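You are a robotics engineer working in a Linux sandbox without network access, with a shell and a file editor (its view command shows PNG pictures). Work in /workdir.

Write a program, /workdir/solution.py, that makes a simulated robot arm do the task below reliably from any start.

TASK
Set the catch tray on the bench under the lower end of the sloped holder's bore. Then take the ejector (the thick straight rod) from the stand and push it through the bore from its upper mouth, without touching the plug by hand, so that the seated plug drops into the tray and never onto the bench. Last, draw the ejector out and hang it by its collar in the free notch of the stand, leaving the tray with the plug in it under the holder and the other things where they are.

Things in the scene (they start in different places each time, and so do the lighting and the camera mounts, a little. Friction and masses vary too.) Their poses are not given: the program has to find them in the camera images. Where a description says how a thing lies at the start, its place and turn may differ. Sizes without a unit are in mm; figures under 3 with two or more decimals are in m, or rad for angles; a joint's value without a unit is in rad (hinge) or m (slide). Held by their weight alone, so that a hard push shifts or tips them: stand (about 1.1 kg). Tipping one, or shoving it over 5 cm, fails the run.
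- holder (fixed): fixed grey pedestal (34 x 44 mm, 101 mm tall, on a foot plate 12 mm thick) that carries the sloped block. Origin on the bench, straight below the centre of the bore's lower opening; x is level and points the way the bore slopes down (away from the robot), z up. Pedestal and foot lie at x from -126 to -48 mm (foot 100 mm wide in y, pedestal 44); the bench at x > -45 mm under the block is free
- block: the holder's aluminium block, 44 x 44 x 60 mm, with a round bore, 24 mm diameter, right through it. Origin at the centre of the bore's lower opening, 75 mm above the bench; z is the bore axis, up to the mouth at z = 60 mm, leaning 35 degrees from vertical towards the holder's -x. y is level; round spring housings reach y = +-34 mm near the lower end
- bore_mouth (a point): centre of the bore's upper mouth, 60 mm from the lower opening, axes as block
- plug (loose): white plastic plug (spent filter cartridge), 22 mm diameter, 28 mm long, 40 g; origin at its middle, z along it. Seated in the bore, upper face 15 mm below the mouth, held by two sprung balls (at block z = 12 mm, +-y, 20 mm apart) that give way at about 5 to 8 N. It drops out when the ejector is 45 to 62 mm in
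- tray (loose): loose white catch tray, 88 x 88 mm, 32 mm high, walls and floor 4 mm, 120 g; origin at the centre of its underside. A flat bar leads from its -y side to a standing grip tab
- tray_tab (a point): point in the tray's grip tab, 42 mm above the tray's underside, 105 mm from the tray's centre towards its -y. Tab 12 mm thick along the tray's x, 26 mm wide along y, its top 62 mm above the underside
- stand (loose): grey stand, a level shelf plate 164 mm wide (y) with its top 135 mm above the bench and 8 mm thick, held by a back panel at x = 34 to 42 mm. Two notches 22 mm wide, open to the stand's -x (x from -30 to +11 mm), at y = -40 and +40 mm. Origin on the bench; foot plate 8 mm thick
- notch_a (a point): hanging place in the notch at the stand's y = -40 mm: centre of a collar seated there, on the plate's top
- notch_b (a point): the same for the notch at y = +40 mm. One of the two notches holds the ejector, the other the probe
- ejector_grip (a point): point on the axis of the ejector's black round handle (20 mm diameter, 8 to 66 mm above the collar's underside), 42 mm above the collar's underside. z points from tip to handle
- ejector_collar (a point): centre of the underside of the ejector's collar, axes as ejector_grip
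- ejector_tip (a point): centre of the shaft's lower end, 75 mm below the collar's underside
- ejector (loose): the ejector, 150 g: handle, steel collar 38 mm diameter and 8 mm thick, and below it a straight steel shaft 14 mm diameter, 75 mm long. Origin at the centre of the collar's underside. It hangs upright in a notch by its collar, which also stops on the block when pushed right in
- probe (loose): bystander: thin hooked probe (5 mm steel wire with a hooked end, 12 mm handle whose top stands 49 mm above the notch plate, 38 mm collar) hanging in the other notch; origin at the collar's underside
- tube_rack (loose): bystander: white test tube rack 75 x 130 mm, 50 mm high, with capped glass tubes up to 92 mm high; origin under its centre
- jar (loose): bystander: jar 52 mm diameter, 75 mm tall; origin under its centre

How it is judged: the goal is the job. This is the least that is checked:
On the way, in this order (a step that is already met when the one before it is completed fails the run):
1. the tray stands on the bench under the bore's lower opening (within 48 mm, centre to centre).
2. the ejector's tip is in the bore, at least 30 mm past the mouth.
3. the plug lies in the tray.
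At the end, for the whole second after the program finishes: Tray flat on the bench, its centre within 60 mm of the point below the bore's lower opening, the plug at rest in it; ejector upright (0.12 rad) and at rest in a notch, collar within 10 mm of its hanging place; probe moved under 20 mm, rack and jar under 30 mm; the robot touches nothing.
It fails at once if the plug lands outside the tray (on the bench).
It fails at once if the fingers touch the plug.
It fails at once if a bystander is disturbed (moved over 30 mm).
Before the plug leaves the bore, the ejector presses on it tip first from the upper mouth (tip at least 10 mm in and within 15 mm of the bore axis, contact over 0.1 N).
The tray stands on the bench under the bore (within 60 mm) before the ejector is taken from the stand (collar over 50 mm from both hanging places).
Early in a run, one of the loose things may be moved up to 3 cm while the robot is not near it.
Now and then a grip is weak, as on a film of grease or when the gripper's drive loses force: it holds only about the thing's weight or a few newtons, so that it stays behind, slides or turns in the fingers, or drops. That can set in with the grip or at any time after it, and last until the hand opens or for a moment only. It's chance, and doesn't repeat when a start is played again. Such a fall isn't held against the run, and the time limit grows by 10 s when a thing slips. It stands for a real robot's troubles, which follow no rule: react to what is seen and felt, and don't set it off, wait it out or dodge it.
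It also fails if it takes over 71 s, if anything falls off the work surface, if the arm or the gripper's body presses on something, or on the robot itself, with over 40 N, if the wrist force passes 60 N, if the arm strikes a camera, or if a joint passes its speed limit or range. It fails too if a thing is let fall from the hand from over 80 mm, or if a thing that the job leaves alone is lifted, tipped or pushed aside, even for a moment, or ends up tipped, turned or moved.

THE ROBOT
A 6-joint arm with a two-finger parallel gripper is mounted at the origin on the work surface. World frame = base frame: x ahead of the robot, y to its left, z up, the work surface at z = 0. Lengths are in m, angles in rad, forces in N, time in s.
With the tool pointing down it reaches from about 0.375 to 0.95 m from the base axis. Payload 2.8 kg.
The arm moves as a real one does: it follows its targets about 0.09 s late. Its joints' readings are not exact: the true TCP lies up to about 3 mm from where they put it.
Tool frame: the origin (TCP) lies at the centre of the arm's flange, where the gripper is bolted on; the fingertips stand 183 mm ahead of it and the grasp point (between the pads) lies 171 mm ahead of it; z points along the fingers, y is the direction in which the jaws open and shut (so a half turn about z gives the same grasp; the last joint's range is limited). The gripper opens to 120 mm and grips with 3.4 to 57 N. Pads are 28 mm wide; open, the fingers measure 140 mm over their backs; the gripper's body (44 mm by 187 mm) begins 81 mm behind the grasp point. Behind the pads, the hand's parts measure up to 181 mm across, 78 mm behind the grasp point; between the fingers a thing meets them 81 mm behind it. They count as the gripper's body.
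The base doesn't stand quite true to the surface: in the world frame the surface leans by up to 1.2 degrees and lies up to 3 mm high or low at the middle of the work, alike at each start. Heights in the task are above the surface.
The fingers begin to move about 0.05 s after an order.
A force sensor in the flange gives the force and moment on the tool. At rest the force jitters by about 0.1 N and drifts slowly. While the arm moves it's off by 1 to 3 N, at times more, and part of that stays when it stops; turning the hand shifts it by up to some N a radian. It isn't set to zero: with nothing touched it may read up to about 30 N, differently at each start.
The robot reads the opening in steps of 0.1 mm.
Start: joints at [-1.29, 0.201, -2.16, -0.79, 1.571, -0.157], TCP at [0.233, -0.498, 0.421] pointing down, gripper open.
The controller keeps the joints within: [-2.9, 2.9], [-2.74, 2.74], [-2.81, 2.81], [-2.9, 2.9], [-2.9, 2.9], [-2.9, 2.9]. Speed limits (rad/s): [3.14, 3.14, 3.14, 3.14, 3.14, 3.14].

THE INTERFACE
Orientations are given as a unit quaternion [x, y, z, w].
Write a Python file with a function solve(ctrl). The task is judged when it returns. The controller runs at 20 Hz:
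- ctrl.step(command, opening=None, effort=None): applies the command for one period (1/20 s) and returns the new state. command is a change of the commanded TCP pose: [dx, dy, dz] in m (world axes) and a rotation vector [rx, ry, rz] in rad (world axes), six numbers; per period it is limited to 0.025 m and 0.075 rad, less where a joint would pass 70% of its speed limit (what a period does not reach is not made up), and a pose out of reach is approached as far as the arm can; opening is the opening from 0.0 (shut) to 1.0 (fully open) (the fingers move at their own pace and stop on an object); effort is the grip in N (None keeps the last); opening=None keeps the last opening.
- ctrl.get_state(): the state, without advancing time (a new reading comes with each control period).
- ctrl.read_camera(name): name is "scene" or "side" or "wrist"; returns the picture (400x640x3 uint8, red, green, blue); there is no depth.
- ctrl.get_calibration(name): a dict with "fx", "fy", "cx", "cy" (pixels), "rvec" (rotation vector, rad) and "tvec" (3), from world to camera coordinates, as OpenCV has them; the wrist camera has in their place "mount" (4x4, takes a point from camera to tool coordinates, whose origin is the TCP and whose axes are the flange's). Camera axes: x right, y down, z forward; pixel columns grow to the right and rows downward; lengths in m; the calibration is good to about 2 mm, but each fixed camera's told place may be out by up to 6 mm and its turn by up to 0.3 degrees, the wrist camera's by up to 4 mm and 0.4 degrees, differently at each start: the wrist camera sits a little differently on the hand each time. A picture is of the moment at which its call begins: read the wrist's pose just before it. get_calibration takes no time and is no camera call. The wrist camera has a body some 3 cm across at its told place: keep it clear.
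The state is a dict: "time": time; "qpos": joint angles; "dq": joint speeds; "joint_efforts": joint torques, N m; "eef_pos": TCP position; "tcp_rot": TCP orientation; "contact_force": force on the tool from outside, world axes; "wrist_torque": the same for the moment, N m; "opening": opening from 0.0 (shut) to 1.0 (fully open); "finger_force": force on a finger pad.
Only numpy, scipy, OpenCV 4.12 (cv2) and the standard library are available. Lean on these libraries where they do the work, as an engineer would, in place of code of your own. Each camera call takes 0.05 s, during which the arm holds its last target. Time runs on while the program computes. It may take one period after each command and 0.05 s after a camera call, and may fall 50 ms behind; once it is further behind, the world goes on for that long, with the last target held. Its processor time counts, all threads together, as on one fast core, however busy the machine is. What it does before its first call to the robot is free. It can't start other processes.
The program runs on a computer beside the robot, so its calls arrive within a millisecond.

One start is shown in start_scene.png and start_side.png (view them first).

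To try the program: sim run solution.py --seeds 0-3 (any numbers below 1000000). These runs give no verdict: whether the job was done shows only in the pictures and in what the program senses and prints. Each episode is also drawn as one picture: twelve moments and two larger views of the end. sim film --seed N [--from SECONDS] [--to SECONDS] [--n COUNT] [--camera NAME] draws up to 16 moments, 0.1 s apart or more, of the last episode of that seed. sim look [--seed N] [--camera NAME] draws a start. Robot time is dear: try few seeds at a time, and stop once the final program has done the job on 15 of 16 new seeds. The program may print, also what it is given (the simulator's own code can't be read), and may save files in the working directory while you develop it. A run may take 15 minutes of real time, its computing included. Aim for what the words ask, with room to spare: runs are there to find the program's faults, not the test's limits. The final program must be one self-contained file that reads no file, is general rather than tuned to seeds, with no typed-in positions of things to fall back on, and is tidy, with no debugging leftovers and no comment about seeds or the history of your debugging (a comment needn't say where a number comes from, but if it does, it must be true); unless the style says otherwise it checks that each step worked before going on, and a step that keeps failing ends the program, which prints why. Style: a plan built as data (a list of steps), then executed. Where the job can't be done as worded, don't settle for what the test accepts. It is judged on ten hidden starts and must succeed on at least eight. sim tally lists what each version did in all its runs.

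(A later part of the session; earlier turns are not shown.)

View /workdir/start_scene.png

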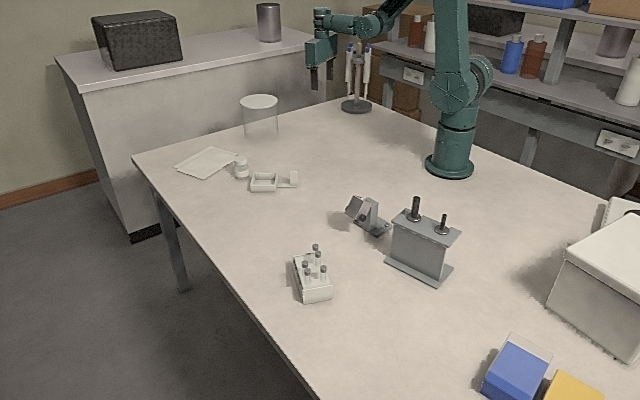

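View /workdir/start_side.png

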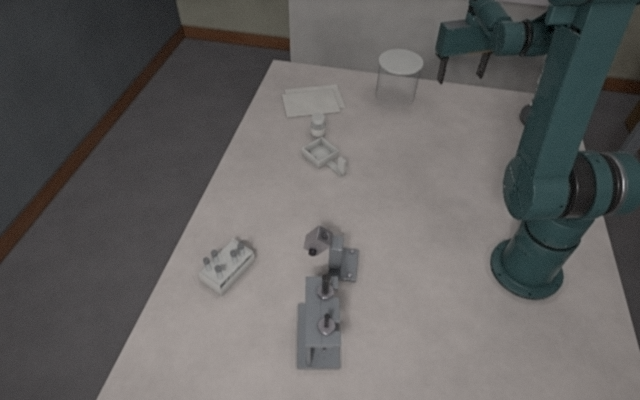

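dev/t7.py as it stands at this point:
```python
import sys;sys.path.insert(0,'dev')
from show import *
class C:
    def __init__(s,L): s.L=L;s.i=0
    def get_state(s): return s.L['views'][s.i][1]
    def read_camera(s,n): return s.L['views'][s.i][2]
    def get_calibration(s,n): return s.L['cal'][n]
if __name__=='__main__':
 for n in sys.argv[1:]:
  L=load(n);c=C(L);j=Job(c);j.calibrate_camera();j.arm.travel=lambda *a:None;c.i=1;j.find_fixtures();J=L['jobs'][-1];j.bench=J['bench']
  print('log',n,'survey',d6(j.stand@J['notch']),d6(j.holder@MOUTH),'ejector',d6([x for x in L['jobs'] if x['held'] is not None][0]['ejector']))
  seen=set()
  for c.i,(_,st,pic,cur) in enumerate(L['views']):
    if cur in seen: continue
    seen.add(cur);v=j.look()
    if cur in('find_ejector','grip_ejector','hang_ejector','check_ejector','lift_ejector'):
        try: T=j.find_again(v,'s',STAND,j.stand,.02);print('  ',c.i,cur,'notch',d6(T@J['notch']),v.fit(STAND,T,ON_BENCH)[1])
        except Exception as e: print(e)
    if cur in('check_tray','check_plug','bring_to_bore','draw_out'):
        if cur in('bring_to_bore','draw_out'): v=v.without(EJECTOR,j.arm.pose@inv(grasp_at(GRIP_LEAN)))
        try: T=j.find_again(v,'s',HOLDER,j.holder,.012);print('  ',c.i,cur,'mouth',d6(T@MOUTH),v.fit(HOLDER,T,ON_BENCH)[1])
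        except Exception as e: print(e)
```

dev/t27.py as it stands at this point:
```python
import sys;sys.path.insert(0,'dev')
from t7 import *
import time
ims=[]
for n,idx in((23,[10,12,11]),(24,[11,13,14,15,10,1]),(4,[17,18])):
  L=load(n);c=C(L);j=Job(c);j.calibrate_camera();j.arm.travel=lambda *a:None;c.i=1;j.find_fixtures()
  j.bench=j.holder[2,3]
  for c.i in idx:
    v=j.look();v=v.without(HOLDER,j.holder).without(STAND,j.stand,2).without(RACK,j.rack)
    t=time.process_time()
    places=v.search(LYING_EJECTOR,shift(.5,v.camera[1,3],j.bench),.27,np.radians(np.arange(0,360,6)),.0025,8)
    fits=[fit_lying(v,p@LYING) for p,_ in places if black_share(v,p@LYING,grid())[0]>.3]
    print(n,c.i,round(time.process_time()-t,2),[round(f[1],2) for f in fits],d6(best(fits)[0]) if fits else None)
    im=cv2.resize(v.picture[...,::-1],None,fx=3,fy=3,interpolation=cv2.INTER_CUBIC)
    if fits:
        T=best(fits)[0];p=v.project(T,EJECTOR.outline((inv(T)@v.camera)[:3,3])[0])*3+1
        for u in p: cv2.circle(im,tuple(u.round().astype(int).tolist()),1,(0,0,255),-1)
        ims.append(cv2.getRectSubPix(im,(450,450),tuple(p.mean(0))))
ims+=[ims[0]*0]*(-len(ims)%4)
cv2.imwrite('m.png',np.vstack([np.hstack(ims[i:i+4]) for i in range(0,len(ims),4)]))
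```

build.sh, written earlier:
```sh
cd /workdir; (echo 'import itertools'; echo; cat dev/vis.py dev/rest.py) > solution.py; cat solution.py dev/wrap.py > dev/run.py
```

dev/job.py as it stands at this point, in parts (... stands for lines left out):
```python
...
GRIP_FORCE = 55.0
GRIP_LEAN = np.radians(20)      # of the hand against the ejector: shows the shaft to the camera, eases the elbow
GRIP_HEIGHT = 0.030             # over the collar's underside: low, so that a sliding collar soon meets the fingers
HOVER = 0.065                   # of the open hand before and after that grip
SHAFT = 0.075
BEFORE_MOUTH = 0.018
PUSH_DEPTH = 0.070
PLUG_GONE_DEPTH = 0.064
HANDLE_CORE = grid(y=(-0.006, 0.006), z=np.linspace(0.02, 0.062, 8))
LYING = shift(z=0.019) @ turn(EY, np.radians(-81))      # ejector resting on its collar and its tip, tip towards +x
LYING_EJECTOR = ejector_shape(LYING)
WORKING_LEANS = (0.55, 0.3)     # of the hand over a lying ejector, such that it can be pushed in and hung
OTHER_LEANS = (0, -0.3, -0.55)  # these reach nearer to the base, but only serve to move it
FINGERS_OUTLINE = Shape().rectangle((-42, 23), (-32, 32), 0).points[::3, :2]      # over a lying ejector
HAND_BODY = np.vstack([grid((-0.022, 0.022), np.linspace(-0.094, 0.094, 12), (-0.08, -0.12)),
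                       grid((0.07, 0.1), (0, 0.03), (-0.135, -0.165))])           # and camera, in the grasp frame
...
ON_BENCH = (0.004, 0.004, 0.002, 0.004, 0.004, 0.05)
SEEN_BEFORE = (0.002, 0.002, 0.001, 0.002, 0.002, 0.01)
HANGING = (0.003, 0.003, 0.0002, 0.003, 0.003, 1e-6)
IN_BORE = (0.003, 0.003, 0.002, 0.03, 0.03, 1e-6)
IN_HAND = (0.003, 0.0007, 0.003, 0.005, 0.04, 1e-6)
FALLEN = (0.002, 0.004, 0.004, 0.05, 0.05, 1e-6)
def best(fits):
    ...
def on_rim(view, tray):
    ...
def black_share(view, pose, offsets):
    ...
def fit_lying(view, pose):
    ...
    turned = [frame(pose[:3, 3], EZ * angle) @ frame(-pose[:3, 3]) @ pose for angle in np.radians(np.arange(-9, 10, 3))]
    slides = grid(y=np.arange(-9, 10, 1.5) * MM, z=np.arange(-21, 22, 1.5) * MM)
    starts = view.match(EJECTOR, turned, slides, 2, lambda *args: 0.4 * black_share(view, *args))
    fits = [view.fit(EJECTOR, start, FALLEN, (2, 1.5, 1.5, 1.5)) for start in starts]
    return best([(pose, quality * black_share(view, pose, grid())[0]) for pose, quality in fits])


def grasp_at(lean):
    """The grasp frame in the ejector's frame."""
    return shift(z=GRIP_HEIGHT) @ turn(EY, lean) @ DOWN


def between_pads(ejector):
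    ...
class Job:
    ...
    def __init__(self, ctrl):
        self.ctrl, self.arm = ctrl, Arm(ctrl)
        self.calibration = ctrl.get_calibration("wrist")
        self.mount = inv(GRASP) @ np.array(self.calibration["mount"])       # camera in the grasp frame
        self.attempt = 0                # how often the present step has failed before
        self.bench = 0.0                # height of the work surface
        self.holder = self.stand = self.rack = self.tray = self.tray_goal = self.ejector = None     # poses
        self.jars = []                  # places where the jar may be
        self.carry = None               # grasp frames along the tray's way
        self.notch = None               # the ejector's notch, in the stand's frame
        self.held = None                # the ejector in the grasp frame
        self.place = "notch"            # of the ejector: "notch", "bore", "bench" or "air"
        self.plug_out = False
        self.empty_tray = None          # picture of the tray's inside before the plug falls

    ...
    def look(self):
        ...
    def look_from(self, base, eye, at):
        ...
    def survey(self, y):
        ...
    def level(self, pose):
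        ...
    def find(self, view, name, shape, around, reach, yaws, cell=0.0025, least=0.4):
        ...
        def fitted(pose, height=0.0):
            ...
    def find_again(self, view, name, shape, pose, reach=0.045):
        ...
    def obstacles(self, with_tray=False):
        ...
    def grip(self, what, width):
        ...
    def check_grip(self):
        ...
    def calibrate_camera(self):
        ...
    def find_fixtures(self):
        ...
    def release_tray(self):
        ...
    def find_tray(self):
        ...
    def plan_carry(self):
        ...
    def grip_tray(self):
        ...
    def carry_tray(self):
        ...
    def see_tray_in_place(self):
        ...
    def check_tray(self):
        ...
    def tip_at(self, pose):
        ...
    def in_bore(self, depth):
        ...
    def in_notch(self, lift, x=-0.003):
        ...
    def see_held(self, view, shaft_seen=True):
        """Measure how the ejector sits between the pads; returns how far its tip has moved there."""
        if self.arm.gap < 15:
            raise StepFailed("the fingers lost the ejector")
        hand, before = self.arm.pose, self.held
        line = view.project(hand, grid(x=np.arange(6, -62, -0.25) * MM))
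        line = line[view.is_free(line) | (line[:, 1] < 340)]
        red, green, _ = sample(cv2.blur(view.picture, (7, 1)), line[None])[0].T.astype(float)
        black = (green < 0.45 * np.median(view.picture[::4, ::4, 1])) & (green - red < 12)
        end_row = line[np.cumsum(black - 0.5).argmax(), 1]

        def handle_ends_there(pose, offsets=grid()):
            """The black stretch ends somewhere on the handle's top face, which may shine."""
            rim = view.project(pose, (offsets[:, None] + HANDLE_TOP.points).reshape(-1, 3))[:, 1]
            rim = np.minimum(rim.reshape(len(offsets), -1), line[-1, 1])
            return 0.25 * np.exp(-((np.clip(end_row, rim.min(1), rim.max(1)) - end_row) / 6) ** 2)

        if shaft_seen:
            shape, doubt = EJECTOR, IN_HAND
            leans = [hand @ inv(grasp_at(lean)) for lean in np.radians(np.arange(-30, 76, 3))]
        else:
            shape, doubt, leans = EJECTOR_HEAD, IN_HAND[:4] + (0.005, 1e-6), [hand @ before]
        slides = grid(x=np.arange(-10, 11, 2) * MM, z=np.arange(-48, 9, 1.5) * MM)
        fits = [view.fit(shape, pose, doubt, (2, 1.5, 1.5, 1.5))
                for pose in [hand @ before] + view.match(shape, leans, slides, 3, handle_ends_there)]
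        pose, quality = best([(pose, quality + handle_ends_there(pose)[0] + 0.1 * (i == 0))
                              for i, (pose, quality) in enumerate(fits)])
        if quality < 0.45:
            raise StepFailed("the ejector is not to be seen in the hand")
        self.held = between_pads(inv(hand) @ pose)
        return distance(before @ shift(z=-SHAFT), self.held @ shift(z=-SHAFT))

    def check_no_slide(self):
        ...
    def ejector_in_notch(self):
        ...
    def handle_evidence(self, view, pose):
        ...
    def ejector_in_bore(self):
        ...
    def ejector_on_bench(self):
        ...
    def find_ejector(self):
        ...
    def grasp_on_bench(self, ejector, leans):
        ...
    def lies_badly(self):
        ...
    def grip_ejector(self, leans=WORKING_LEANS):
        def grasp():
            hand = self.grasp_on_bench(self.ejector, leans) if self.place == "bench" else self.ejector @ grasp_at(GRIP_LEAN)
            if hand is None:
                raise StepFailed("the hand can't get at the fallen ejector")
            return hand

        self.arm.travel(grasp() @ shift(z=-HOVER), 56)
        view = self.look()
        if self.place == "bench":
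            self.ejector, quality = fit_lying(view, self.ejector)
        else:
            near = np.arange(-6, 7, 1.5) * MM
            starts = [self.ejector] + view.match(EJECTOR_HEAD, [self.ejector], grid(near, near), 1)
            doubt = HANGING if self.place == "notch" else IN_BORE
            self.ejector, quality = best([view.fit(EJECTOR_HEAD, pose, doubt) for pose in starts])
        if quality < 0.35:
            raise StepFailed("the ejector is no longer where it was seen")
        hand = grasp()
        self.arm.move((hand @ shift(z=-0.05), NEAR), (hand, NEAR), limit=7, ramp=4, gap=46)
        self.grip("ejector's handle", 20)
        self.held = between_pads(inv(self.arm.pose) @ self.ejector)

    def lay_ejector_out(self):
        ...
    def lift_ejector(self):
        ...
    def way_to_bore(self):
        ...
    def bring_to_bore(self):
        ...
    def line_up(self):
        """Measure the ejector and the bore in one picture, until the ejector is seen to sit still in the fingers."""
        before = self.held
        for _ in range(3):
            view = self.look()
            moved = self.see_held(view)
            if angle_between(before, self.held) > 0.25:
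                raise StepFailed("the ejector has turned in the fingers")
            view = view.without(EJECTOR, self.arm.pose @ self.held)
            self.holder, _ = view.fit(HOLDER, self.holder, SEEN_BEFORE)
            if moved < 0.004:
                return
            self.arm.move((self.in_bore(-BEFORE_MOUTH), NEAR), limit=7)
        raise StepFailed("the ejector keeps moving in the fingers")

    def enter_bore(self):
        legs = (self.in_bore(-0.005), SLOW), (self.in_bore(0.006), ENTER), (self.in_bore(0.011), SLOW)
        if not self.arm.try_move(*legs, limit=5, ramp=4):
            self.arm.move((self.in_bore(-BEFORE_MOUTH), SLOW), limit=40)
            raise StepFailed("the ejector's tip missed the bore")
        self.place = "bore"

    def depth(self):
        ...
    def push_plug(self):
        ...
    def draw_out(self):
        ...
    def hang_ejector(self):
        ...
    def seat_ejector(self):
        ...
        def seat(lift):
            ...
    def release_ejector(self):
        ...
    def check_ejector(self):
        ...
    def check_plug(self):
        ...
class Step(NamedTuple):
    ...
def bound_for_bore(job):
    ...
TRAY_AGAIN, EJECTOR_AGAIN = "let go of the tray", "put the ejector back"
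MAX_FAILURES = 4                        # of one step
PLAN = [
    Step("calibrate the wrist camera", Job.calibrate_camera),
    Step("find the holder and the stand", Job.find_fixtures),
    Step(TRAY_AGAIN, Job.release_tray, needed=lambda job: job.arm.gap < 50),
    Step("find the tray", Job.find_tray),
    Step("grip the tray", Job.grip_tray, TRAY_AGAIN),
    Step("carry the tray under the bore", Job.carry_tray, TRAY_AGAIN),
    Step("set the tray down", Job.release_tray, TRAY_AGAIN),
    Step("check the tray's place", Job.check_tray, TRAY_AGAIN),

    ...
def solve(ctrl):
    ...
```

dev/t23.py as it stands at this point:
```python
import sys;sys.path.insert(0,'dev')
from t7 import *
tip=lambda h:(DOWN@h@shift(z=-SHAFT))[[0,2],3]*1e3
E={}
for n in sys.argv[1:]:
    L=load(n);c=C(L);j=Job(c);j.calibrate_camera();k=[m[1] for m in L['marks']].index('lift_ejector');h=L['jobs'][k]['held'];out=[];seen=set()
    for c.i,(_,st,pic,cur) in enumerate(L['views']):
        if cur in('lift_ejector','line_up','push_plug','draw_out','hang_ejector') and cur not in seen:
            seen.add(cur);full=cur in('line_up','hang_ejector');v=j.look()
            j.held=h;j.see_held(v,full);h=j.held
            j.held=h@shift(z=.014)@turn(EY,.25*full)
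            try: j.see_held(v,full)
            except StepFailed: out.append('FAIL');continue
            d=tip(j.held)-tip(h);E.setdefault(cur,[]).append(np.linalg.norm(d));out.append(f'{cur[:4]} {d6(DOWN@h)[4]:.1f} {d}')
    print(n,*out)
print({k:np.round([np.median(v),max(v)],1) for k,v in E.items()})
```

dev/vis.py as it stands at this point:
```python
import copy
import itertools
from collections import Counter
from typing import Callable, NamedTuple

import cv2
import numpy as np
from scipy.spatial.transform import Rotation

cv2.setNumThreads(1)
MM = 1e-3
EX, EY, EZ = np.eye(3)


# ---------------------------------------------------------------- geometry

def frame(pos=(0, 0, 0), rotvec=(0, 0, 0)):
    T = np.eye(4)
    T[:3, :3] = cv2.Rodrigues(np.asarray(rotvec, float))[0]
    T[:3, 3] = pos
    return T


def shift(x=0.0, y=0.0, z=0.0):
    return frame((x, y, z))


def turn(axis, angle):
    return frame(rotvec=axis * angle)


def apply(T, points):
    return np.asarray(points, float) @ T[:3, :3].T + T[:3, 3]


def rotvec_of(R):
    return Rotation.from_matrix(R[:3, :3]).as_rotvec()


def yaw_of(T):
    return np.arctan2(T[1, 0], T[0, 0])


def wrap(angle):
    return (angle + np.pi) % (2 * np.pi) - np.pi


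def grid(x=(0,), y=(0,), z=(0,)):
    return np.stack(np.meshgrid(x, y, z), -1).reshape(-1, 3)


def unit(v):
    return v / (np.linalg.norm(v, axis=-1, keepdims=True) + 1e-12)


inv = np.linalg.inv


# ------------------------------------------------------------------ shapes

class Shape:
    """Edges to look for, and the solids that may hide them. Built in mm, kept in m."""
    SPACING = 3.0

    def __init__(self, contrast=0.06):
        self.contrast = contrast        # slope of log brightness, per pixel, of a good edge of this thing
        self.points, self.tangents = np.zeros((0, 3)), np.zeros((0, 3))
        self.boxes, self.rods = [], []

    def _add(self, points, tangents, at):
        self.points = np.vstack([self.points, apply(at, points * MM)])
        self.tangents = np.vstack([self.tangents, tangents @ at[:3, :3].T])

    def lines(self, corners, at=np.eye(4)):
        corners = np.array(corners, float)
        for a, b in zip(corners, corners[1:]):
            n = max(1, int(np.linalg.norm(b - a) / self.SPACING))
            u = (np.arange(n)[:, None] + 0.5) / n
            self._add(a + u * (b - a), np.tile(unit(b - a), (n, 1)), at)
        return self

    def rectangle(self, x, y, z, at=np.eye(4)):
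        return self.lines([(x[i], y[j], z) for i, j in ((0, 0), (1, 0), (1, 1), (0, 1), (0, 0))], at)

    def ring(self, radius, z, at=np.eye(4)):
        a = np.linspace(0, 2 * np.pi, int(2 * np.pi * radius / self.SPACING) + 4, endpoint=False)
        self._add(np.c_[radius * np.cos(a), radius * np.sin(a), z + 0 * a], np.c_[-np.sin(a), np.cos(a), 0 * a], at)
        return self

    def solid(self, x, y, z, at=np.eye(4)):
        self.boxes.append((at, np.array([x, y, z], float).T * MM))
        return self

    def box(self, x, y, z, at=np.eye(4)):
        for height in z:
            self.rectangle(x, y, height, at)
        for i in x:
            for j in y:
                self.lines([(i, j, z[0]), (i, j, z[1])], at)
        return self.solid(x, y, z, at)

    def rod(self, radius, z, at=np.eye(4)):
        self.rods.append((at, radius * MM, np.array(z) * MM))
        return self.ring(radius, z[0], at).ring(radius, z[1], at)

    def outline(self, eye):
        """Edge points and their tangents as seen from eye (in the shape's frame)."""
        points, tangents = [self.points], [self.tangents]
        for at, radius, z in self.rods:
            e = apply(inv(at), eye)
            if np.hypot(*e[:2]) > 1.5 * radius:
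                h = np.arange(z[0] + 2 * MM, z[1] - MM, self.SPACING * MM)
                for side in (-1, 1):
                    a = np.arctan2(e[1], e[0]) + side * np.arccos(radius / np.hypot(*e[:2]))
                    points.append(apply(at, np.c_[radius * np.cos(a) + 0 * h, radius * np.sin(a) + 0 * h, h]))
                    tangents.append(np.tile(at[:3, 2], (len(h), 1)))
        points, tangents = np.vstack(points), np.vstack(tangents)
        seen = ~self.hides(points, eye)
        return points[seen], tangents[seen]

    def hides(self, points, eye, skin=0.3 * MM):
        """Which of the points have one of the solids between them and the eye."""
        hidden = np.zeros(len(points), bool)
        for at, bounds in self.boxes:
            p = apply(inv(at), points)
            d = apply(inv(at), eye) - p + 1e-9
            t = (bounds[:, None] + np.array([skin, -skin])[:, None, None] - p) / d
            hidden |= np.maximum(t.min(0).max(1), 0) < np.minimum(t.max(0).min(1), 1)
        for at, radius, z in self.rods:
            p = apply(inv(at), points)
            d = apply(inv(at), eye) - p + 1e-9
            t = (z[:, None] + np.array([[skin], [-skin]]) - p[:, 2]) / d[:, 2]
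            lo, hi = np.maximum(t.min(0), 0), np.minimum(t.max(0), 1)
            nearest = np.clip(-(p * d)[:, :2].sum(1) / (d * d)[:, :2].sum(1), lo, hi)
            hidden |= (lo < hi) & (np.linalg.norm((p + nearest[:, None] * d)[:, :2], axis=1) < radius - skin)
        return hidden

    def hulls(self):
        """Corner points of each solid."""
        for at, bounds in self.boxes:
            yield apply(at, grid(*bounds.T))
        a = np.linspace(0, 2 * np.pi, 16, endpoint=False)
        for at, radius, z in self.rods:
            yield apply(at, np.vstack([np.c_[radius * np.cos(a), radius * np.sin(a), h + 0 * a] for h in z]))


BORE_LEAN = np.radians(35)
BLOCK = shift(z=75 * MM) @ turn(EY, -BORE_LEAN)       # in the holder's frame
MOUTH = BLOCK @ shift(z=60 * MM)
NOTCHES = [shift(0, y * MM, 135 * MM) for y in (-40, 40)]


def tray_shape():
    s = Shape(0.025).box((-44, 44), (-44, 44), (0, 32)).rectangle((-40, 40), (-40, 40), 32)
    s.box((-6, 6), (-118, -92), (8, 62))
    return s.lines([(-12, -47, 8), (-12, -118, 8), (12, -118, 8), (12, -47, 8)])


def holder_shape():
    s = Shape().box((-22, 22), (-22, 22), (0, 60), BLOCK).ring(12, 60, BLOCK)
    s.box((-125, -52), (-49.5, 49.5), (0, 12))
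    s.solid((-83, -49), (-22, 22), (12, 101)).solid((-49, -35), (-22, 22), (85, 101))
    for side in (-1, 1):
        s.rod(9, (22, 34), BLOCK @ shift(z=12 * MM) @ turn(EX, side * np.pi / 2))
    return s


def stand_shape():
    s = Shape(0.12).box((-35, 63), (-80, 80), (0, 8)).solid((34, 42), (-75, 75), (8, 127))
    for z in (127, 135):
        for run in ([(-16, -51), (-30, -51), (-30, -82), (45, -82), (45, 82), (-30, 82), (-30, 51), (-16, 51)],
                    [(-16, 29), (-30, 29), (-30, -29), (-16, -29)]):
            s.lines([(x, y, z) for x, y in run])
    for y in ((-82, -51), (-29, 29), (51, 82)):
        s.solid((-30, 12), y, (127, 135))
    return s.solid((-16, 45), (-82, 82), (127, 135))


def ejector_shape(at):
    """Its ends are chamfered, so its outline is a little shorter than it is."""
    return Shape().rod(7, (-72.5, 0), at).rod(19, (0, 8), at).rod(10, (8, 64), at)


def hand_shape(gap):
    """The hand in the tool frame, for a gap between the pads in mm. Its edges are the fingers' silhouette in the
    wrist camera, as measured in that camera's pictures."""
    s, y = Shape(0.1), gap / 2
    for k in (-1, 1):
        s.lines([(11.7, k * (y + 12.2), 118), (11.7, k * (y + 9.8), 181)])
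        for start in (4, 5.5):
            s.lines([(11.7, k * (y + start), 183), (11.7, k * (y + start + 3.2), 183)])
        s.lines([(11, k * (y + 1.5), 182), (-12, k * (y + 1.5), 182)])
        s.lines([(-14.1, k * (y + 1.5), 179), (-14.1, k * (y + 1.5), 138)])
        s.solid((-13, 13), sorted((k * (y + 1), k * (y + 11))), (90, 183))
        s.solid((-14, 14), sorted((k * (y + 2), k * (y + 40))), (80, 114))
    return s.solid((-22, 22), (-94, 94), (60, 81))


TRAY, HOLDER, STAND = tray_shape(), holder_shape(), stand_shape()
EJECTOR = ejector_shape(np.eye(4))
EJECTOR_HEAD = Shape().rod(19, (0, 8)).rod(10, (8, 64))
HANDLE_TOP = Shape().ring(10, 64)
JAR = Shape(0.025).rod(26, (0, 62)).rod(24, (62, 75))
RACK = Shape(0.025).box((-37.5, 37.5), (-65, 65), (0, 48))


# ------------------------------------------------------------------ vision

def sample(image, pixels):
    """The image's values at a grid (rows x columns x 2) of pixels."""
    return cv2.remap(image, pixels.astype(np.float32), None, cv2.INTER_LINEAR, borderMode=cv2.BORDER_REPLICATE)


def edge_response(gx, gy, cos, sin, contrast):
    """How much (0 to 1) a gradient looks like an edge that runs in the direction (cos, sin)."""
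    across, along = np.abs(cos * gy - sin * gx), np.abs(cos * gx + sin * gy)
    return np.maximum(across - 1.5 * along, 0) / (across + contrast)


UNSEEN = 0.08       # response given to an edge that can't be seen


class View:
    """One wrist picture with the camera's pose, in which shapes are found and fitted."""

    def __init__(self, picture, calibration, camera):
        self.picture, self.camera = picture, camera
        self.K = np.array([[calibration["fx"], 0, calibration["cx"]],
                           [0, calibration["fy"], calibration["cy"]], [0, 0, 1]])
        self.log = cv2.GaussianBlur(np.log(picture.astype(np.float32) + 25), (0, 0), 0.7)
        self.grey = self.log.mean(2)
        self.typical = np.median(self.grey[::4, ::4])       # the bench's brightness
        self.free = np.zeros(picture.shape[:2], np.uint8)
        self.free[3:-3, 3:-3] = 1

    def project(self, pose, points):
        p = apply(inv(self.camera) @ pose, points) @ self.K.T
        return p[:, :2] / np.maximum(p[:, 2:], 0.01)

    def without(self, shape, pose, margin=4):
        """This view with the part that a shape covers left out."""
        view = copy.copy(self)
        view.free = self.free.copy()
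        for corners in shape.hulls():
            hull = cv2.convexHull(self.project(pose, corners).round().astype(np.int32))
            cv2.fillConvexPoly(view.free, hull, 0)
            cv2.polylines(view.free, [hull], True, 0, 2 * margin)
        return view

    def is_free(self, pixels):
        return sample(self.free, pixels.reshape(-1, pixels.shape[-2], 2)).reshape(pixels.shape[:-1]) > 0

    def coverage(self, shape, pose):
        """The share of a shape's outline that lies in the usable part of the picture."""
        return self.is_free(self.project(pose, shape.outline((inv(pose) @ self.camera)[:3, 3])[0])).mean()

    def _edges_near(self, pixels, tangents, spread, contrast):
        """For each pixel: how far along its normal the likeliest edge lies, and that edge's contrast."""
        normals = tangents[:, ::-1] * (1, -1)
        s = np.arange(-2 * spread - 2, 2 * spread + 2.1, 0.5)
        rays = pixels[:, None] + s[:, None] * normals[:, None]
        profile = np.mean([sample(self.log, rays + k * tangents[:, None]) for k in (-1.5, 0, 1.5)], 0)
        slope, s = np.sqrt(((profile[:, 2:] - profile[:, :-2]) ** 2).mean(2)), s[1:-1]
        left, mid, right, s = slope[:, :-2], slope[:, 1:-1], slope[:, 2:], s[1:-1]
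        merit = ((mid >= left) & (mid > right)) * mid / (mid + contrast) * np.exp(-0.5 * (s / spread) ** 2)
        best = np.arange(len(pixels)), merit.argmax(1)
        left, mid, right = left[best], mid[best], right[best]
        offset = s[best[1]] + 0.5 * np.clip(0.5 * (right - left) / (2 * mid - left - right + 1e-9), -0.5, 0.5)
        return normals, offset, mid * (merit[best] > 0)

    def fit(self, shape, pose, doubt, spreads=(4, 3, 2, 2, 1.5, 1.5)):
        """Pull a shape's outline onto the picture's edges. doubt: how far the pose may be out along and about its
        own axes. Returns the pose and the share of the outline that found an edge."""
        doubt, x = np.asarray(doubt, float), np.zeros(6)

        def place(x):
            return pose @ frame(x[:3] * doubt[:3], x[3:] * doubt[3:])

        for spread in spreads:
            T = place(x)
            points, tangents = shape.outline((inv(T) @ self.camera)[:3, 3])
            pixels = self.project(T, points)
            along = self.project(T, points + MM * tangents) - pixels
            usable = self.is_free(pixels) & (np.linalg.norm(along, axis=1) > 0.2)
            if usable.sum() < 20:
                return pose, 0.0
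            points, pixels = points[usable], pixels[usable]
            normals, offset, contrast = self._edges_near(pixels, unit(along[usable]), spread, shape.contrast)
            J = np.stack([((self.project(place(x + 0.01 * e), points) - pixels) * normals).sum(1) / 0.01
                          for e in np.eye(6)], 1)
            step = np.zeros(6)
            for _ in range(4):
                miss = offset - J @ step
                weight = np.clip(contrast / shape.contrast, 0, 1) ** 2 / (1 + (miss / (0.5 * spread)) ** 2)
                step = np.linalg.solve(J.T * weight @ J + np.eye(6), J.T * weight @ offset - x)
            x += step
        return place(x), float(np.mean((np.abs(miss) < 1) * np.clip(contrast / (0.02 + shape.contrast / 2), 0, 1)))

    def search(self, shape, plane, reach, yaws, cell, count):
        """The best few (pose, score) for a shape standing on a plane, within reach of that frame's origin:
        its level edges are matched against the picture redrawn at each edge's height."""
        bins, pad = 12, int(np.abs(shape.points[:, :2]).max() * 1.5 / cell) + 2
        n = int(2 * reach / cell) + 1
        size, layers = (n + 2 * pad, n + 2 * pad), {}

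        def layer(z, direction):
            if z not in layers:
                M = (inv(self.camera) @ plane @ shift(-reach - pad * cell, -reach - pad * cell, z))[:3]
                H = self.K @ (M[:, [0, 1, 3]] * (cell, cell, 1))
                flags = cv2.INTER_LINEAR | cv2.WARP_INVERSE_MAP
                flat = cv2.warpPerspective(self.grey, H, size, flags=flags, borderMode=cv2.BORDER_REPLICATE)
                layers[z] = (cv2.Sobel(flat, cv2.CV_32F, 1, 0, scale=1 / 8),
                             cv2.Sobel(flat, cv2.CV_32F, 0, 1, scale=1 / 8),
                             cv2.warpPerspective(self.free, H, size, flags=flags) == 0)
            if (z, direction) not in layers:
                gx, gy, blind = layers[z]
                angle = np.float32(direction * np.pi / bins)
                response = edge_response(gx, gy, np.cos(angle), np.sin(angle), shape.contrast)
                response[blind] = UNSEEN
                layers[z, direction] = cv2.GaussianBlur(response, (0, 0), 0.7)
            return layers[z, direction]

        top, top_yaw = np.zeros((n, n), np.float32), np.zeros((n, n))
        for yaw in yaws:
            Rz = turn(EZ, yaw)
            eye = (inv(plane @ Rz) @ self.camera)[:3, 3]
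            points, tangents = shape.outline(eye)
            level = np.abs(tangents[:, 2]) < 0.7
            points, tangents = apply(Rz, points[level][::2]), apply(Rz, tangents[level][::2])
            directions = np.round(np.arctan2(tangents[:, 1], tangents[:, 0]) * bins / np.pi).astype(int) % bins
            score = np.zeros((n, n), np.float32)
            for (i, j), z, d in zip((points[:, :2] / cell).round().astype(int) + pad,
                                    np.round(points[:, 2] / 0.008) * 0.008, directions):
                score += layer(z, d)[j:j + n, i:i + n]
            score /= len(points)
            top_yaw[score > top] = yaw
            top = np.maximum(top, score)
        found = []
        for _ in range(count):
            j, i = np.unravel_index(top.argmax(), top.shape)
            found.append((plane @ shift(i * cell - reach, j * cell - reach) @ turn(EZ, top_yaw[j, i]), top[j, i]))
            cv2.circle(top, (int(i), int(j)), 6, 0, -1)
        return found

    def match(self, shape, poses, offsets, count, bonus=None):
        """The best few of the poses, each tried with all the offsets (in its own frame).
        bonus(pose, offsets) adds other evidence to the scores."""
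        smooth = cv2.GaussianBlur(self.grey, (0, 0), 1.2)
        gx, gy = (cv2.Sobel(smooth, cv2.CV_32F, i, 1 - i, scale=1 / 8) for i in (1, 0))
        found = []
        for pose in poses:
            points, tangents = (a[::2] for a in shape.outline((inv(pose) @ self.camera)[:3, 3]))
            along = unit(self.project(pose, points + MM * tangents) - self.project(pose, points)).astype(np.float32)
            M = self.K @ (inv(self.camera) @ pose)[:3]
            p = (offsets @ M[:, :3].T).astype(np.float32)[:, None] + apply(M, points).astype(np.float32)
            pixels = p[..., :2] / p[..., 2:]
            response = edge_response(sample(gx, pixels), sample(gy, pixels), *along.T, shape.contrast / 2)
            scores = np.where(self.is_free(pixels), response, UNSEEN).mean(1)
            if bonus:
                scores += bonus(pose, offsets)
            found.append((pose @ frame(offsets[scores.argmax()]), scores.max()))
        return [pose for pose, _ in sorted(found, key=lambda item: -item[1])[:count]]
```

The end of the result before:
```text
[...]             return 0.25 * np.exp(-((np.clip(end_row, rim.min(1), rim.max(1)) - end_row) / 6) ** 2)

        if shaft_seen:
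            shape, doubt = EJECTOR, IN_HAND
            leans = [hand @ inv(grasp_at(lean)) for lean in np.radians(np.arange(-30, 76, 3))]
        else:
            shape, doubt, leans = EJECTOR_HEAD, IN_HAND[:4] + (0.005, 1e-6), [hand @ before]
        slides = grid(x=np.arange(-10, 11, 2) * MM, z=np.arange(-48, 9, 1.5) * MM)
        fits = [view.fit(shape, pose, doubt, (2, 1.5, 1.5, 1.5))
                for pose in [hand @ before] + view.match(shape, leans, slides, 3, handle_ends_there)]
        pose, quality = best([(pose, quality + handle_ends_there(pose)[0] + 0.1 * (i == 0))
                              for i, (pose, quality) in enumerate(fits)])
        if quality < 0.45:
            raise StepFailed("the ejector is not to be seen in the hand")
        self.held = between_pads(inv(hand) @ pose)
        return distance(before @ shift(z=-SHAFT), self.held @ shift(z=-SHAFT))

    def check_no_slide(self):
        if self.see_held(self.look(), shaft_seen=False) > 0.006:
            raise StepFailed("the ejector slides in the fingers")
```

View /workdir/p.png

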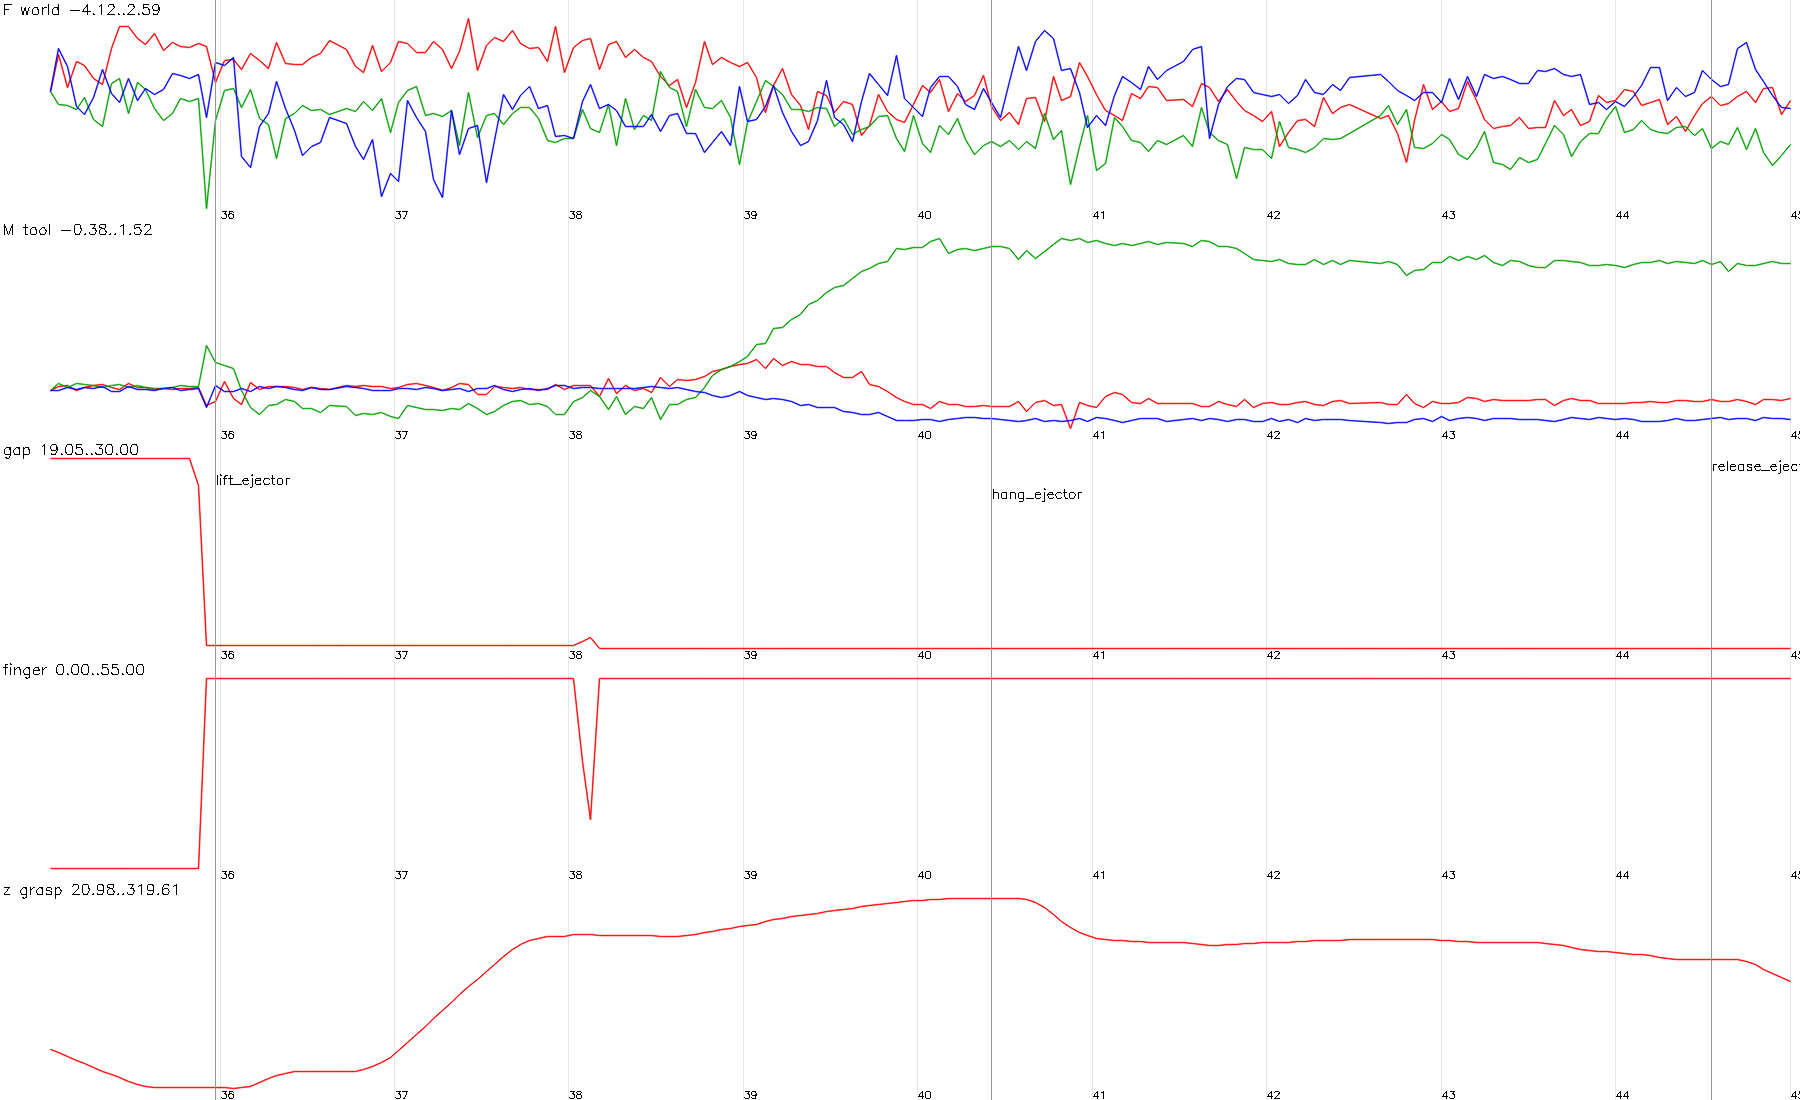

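```bash
cd /workdir && python3 dev/t23.py $(seq 9 22) | tail -1; python3 - <<'E'
s=open('dev/job.py').read()
def rep(a,b):
    global s
    assert s.count(a)==1,(s.count(a),a)
    s=s.replace(a,b)
def between(a,b,new):
    global s
    i=s.index(a);j=s.index(b,i);s=s[:i]+new+s[j:]
between("        line = view.project(hand, grid(x=np.arange(6","        if shaft_seen:","        handle_ends_there = handle_end_test(view, hand)\n")
rep('''def grasp_at(lean):''','''def handle_end_test(view, hand):
    """Finds where the black stretch between the fingers ends. Returns a function that scores a pose of the held
    ejector, at each of some offsets, for having its handle's top face (which may shine) there."""
    line = view.project(hand, grid(x=np.arange(6, -62, -0.25) * MM))
    line = line[view.is_free(line) | (line[:, 1] < 340)]
    colours = sample(cv2.blur(view.picture, (7, 1)), line[None])[0] / np.median(view.picture[::4, ::4], (0, 1))
    red, green, _ = colours.T
    neutral = green < 1.1 * red + 0.025                 # unlike the robot's base, which is dark green
    ends = [line[np.cumsum((neutral & (green < level)) - 0.5).argmax(), 1] for level in (0.3, 0.45)]

    def score(pose, offsets=grid()):
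        rim = view.project(pose, (offsets[:, None] + HANDLE_TOP.points).reshape(-1, 3))[:, 1]
        rim = np.minimum(rim.reshape(len(offsets), -1), line[-1, 1])
        miss = np.min([np.abs(np.clip(end, rim.min(1), rim.max(1)) - end) for end in ends], 0)
        return 0.25 * np.exp(-(np.maximum(miss - 2, 0) / 6) ** 2)

    return score


def grasp_at(lean):''')
rep('''        before = self.held
        for _ in range(3):
            view = self.look()
            moved = self.see_held(view)
            if angle''','''        if self.misses >= 2:
            raise StepFailed("the tip is not where it seems to be in this grip")
        before = self.held
        for _ in range(3):
            view = self.look()
            moved = self.see_held(view)
            if angle''')
rep('''            raise StepFailed("the ejector's tip missed the bore")''','''            self.misses += 1
            raise StepFailed("the ejector's tip missed the bore")''')
rep('''        self.held = between_pads(inv(self.arm.pose) @ self.ejector)
''','''        self.held, self.misses = between_pads(inv(self.arm.pose) @ self.ejector), 0
''')
rep('''        self.plug_out = False
''','''        self.misses = 0                 # of the bore, with the present grip
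        self.plug_out = False
''')
open('dev/job.py','w').write(s)
E
sh dev/build.sh;  python3 dev/t23.py $(seq 9 22) | tail -15
cat > dev/t29.py <<'E'
import sys;sys.path.insert(0,'dev')
from t7 import *
for n,idx in((25,[12,13,14,15,16,17,18]),(26,[14,15,16]),(4,[19,20,21])):
  L=load(n);c=C(L);j=Job(c);j.calibrate_camera();k=len(L['marks'])-1-[m[1] for m in L['marks']][::-1].index('lift_ejector');j.held=L['jobs'][k]['held'];print(n,d6(DOWN@j.held))
  for c.i in idx:
    m=j.see_held(j.look());print('  ',c.i,round(m*1e3,1),d6(DOWN@j.held))
E
python3 dev/t29.py
```

```text
11 lift -19.9 [0.7 2.9] line -20.3 [0.2 2.4] push -20.2 [-2.5 -6.9] draw -20.2 [-1.4 -5.6] hang -11.1 [0. 0.]
9 lift -20.0 [-0.  -0.1] line -19.8 [ 0.1 -0.1] push -19.7 [-0.1  0. ] draw -19.6 [-0.  0.] hang -19.4 [ 0. -0.]
10 lift -19.9 [-0.1 -0. ] line -20.1 [-0.4 -2.4] push -20.0 [-0.1  0.1] draw -20.0 [0. 0.] hang -19.5 [-0.   0.1]
11 lift -19.9 [0.7 2.9] line -20.3 [0.2 2.4] push -20.2 [-2.5 -6.9] draw -20.2 [-1.4 -5.6] hang -11.1 [0. 0.]
25 [ 28.9  -0.  -15.1  -0.  -63.4   0. ]
   12 1.9 [ 28.3  -0.  -17.3  -0.  -63.8   0. ]
   13 4.1 [ 27.6  -0.  -20.2  -0.  -62.8   0. ]
   14 1.3 [ 28.1  -0.  -21.5  -0.  -62.9   0. ]
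   15 0.6 [ 27.9  -0.  -23.   -0.  -63.9   0. ]
   16 1.7 [ 27.5  -0.  -24.2  -0.  -63.6   0. ]
   17 1.3 [ 27.2  -0.  -25.3  -0.  -63.5   0. ]
   18 0.5 [ 27.4  -0.  -24.8  -0.  -63.4   0. ]
26 [ 24.1  -0.  -21.4  -0.  -50.9   0. ]
   14 6.3 [ 22.8  -0.  -16.8  -0.  -45.3   0. ]
   15 27.1 [ 17.   -0.  -22.   -0.  -30.5   0. ]
   16 1.0 [ 16.8  -0.  -22.2  -0.  -29.9   0. ]
4 [ 24.6  -0.  -23.6  -0.  -56.1   0. ]
   19 3.4 [ 24.4  -0.  -19.4  -0.  -55.3   0. ]
   20 3.1 [ 23.7  -0.  -21.6  -0.  -54.6   0. ]
   21 1.0 [ 23.3  -0.  -23.3  -0.  -55.3   0. ]
Traceback (most recent call last):
  File "/workdir/dev/t23.py", line 6, in <module>
    L=load(n);c=C(L);j=Job(c);j.calibrate_camera();k=[m[1] for m in L['marks']].index('lift_ejector');h=L['jobs'][k]['held'];out=[];seen=set()
                                                     ~~~~~~~~~~~~~~~~~~~~~~~~~~~~~~~~^^^^^^^^^^^^^^^^
ValueError: 'lift_ejector' is not in list
Traceback (most recent call last):
  File "/workdir/dev/t23.py", line 6, in <module>
    L=load(n);c=C(L);j=Job(c);j.calibrate_camera();k=[m[1] for m in L['marks']].index('lift_ejector');h=L['jobs'][k]['held'];out=[];seen=set()
                                                     ~~~~~~~~~~~~~~~~~~~~~~~~~~~~~~~~^^^^^^^^^^^^^^^^
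ValueError: 'lift_ejector' is not in list
```

```bash
cd /workdir && python3 - <<'E'
s=open('dev/job.py').read()
def between(a,b,new):
    global s
    i=s.index(a);j=s.index(b,i);s=s[:i]+new+s[j:]
between("        if shaft_seen:","        fits = [view.fit(shape, pose, doubt, (2,",'''        shape, doubt, leans, across = EJECTOR, np.array(IN_HAND), [hand @ before], np.arange(-10, 11, 2) * MM
        if shaft_seen:
            leans = [hand @ inv(grasp_at(lean)) for lean in np.radians(np.arange(-30, 76, 3))]
        else:
            shape, doubt[4] = EJECTOR_HEAD, 0.005
        if angle_between(before, DOWN) > np.radians(40):        # seen from the side, its distance can't be told
            across, doubt[0] = [0], 1e-6
        slides = grid(x=across, z=np.arange(-48, 9, 1.5) * MM)
''')
open('dev/job.py','w').write(s)
E
sh dev/build.sh; python3 dev/t29.py; python3 dev/t23.py 9 10 11 13 14 15 16 17 18 19 20 22 2>&1| tail -15
```

```text
25 [ 28.9  -0.  -15.1  -0.  -63.4   0. ]
   12 9.7 [ 27.8  -0.  -18.1  -0.  -58.4   0. ]
   13 0.5 [ 27.6  -0.  -18.   -0.  -58.    0. ]
   14 0.3 [ 27.7  -0.  -18.   -0.  -58.2   0. ]
   15 0.8 [ 27.8  -0.  -18.   -0.  -58.8   0. ]
   16 0.0 [ 27.8  -0.  -18.1  -0.  -58.8   0. ]
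   17 0.1 [ 27.8  -0.  -18.1  -0.  -58.9   0. ]
   18 0.6 [ 27.7  -0.  -18.   -0.  -58.5   0. ]
26 [ 24.1  -0.  -21.4  -0.  -50.9   0. ]
   14 1.4 [ 23.2  -0.  -20.6  -0.  -50.5   0. ]
   15 29.1 [ 17.2  -0.  -23.6  -0.  -33.2   0. ]
   16 1.7 [ 16.7  -0.  -25.3  -0.  -33.3   0. ]
4 [ 24.6  -0.  -23.6  -0.  -56.1   0. ]
   19 4.5 [ 24.7  -0.  -18.   -0.  -55.    0. ]
   20 6.1 [ 23.5  -0.  -19.   -0.  -51.5   0. ]
   21 0.2 [ 23.5  -0.  -19.1  -0.  -51.7   0. ]
9 lift -20.0 [-0.  -0.1] line -19.8 [ 0.1 -0.1] push -19.7 [-0.1  0. ] draw -19.6 [-0.  0.] hang -19.4 [ 0. -0.]
10 lift -19.9 [-0.1 -0. ] line -20.1 [-0.4 -2.4] push -20.0 [-0.1  0.1] draw -20.0 [0. 0.] hang -19.5 [-0.   0.1]
11 lift -19.9 [0.7 2.9] line -20.3 [0.2 2.4] push -20.2 [-2.5 -6.9] draw -20.2 [-1.4 -5.6] hang -11.1 [0. 0.]
13 lift -19.9 [2.9 9. ] line -20.1 [0. 0.] push -20.2 [0.1 0. ] draw -20.2 [-0.1 -0.1] hang -19.3 [-0.2  0. ]
14 lift -20.0 [1.7 5.7] line -20.1 [0. 0.] push -20.1 [0.  0.1] draw -20.1 [-0.  0.] hang -19.6 [-0.2  0.3]
15 lift -20.1 [ 0.1 -0. ] line -17.0 [0. 0.] push -17.0 [0.1 0.1] draw -17.2 [ 0.2 -0.1] hang -17.3 [0.9 4.9]
16 lift -19.9 [0.2 0.5] line -20.3 [-0.   1.5] push -20.3 [0.  0.1] draw -20.3 [-0.1 -0. ] hang -19.5 [-0.   0.1]
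17 lift -19.9 [0.5 2.1] line -20.3 [0.2 2.1] push -20.3 [0.  0.1] draw -20.3 [-0. -0.] hang -19.3 [-0.   0.2]
18 lift -20.0 [0.6 4.2] line -20.7 [1.1 6.5] push -20.8 [ 0.  -0.1] draw -20.9 [0.1 0. ] hang -19.6 [-0.3 -0. ]
19 lift -19.9 [0.6 1.5] line -20.0 [ 0.  -0.1] push -20.0 [-0.  0.] draw -19.9 [-0.1  0. ] hang -19.6 [ 0. -0.]
20 lift -20.0 [ 0. -0.] line -19.7 [ 0. -0.] push -19.6 [-0.1  0. ] draw -19.5 [-0.1  0. ] hang -19.3 [-0.   0.1]
22
{'lift_ejector': array([1.6, 9.5]), 'line_up': array([0.1, 6.6]), 'push_plug': array([0.1, 7.3]), 'draw_out': array([0.1, 5.7]), 'hang_ejector': array([0.1, 5. ])}
```

```bash
cd /workdir && python3 - <<'E'
s=open('dev/vis.py').read()
a=s.index('def ejector_shape');b=s.index('def hand_shape')
s=s[:a]+'''def ejector_shape(at):
    """Its ends are chamfered, so its outline is a little shorter than it is. The tip counts several times."""
    s = Shape().rod(7, (-72.5, 0), at).rod(19, (0, 8), at).rod(10, (8, 64), at)
    for _ in range(3):
        s.ring(7, -72.5, at)
    return s


'''+s[b:]
open('dev/vis.py','w').write(s)
E
sh dev/build.sh; python3 dev/t29.py; python3 dev/t23.py 9 10 11 13 14 15 16 17 18 19 20 2>&1| tail -15; python3 dev/t27.py
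```

```text
25 [ 28.9  -0.  -15.1  -0.  -63.4   0. ]
   12 0.5 [ 29.1  -0.  -15.2  -0.  -63.    0. ]
   13 0.7 [ 29.7  -0.  -15.5  -0.  -63.    0. ]
   14 0.7 [ 30.   -0.  -15.7  -0.  -63.4   0. ]
   15 5.5 [ 28.7  -0.  -16.5  -0.  -60.4   0. ]
   16 0.3 [ 28.7  -0.  -16.6  -0.  -60.6   0. ]
   17 0.6 [ 28.8  -0.  -16.6  -0.  -61.1   0. ]
   18 0.1 [ 28.8  -0.  -16.6  -0.  -61.2   0. ]
26 [ 24.1  -0.  -21.4  -0.  -50.9   0. ]
   14 1.3 [ 23.2  -0.  -20.7  -0.  -50.6   0. ]
   15 30.5 [ 16.7  -0.  -25.7  -0.  -33.6   0. ]
   16 0.1 [ 16.7  -0.  -25.7  -0.  -33.6   0. ]
4 [ 24.6  -0.  -23.6  -0.  -56.1   0. ]
   19 9.3 [ 22.2  -0.  -20.   -0.  -48.6   0. ]
   20 3.4 [ 22.8  -0.  -20.5  -0.  -51.2   0. ]
   21 2.8 [ 23.4  -0.  -21.   -0.  -53.3   0. ]
9 lift -20.0 [-0.  -0.1] line -19.9 [ 0.1 -0.1] push -19.8 [-0.1  0. ] draw -19.7 [-0.  0.] hang -19.5 [-0. -0.]
10 lift -19.9 [-0.1 -0. ] line -20.0 [-0.4 -2.3] push -20.0 [-0.1  0. ] draw -20.0 [0.1 0.1] hang -19.6 [0.  0.1]
11 lift -19.9 [0.7 2.9] line -20.3 [0.3 2.4] push -20.2 [-2.5 -6.9] draw -20.2 [-1.4 -5.5] hang -11.3 [0. 0.]
13 lift -19.9 [2.9 9. ] line -19.9 [0. 0.] push -19.8 [-0.  0.] draw -19.9 [-0.7 -2.4] hang -19.3 [-0.4 -2.4]
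14 lift -20.0 [1.7 5.7] line -20.2 [0. 0.] push -20.2 [0.1 0.2] draw -20.2 [-0. -0.] hang -19.6 [-0.  -0.1]
15 lift -20.1 [ 0.1 -0. ] line -15.8 [0. 0.] push -15.9 [0.  0.1] draw -15.9 [0. 0.] hang -17.4 [0.4 2.7]
16 lift -19.9 [0.2 0.5] line -20.1 [0.1 0.6] push -20.1 [ 0. -0.] draw -20.1 [-0. -0.] hang -19.5 [0.  0.1]
17 lift -19.9 [0.5 2.1] line -20.3 [0.4 2.3] push -20.3 [0.7 2.1] draw -20.3 [0.  0.1] hang -19.3 [-0.  -0.3]
18 lift -20.0 [0.6 4.2] line -20.0 [0. 0.] push -20.1 [0.1 0. ] draw -20.2 [ 0.1 -0.1] hang -19.5 [-0.3 -2.1]
19 lift -19.9 [0.6 1.5] line -20.0 [ -1.7 -11.1] push -20.0 [-0.  0.] draw -19.9 [-0.1  0. ] hang -19.7 [ -1.6 -10. ]
20 lift -20.0 [ 0. -0.] line -19.8 [ 0. -0.] push -19.7 [-0.1  0. ] draw -19.6 [-0.1  0. ] hang -19.3 [0.  0.1]
{'lift_ejector': array([1.6, 9.5]), 'line_up': array([ 0.1, 11.2]), 'push_plug': array([0.1, 7.3]), 'draw_out': array([0.1, 5.6]), 'hang_ejector': array([ 0.1, 10.1])}
23 10 0.22 [np.float64(0.85), np.float64(0.35), np.float64(0.81)] [403.3  97.9  21.9   1.5 -82.9  17.8]
23 12 0.22 [np.float64(0.85), np.float64(0.82), np.float64(0.38)] [403.3  97.8  21.5  -1.8 -82.3  21.1]
23 11 0.17 [np.float64(0.62)] [404.5  93.3  20.8  -1.1 -84.6  12.3]
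24 11 0.2 [np.float64(0.82), np.float64(0.48)] [355.1  74.8  14.    2.5 -84.7 -21.7]
24 13 0.19 [np.float64(0.78), np.float64(0.8)] [355.3  74.7  15.5   2.6 -84.8 -21.7]
24 14 0.19 [np.float64(0.84), np.float64(0.84)] [354.1  76.3  15.2  -1.2 -80.1 -18.1]
24 15 0.22 [np.float64(0.79), np.float64(0.74), np.float64(0.7)] [354.9  74.9  13.3   2.2 -83.5 -21.3]
24 10 0.14 [] None
24 1 0.14 [] None
4 17 0.22 [np.float64(0.89), np.float64(0.87), np.float64(0.4)] [458.9 334.5  20.7  -3.8 -87.6  11.2]
4 18 0.17 [np.float64(0.61)] [459.2 335.3  18.5  -1.5 -86.6   9.7]
```

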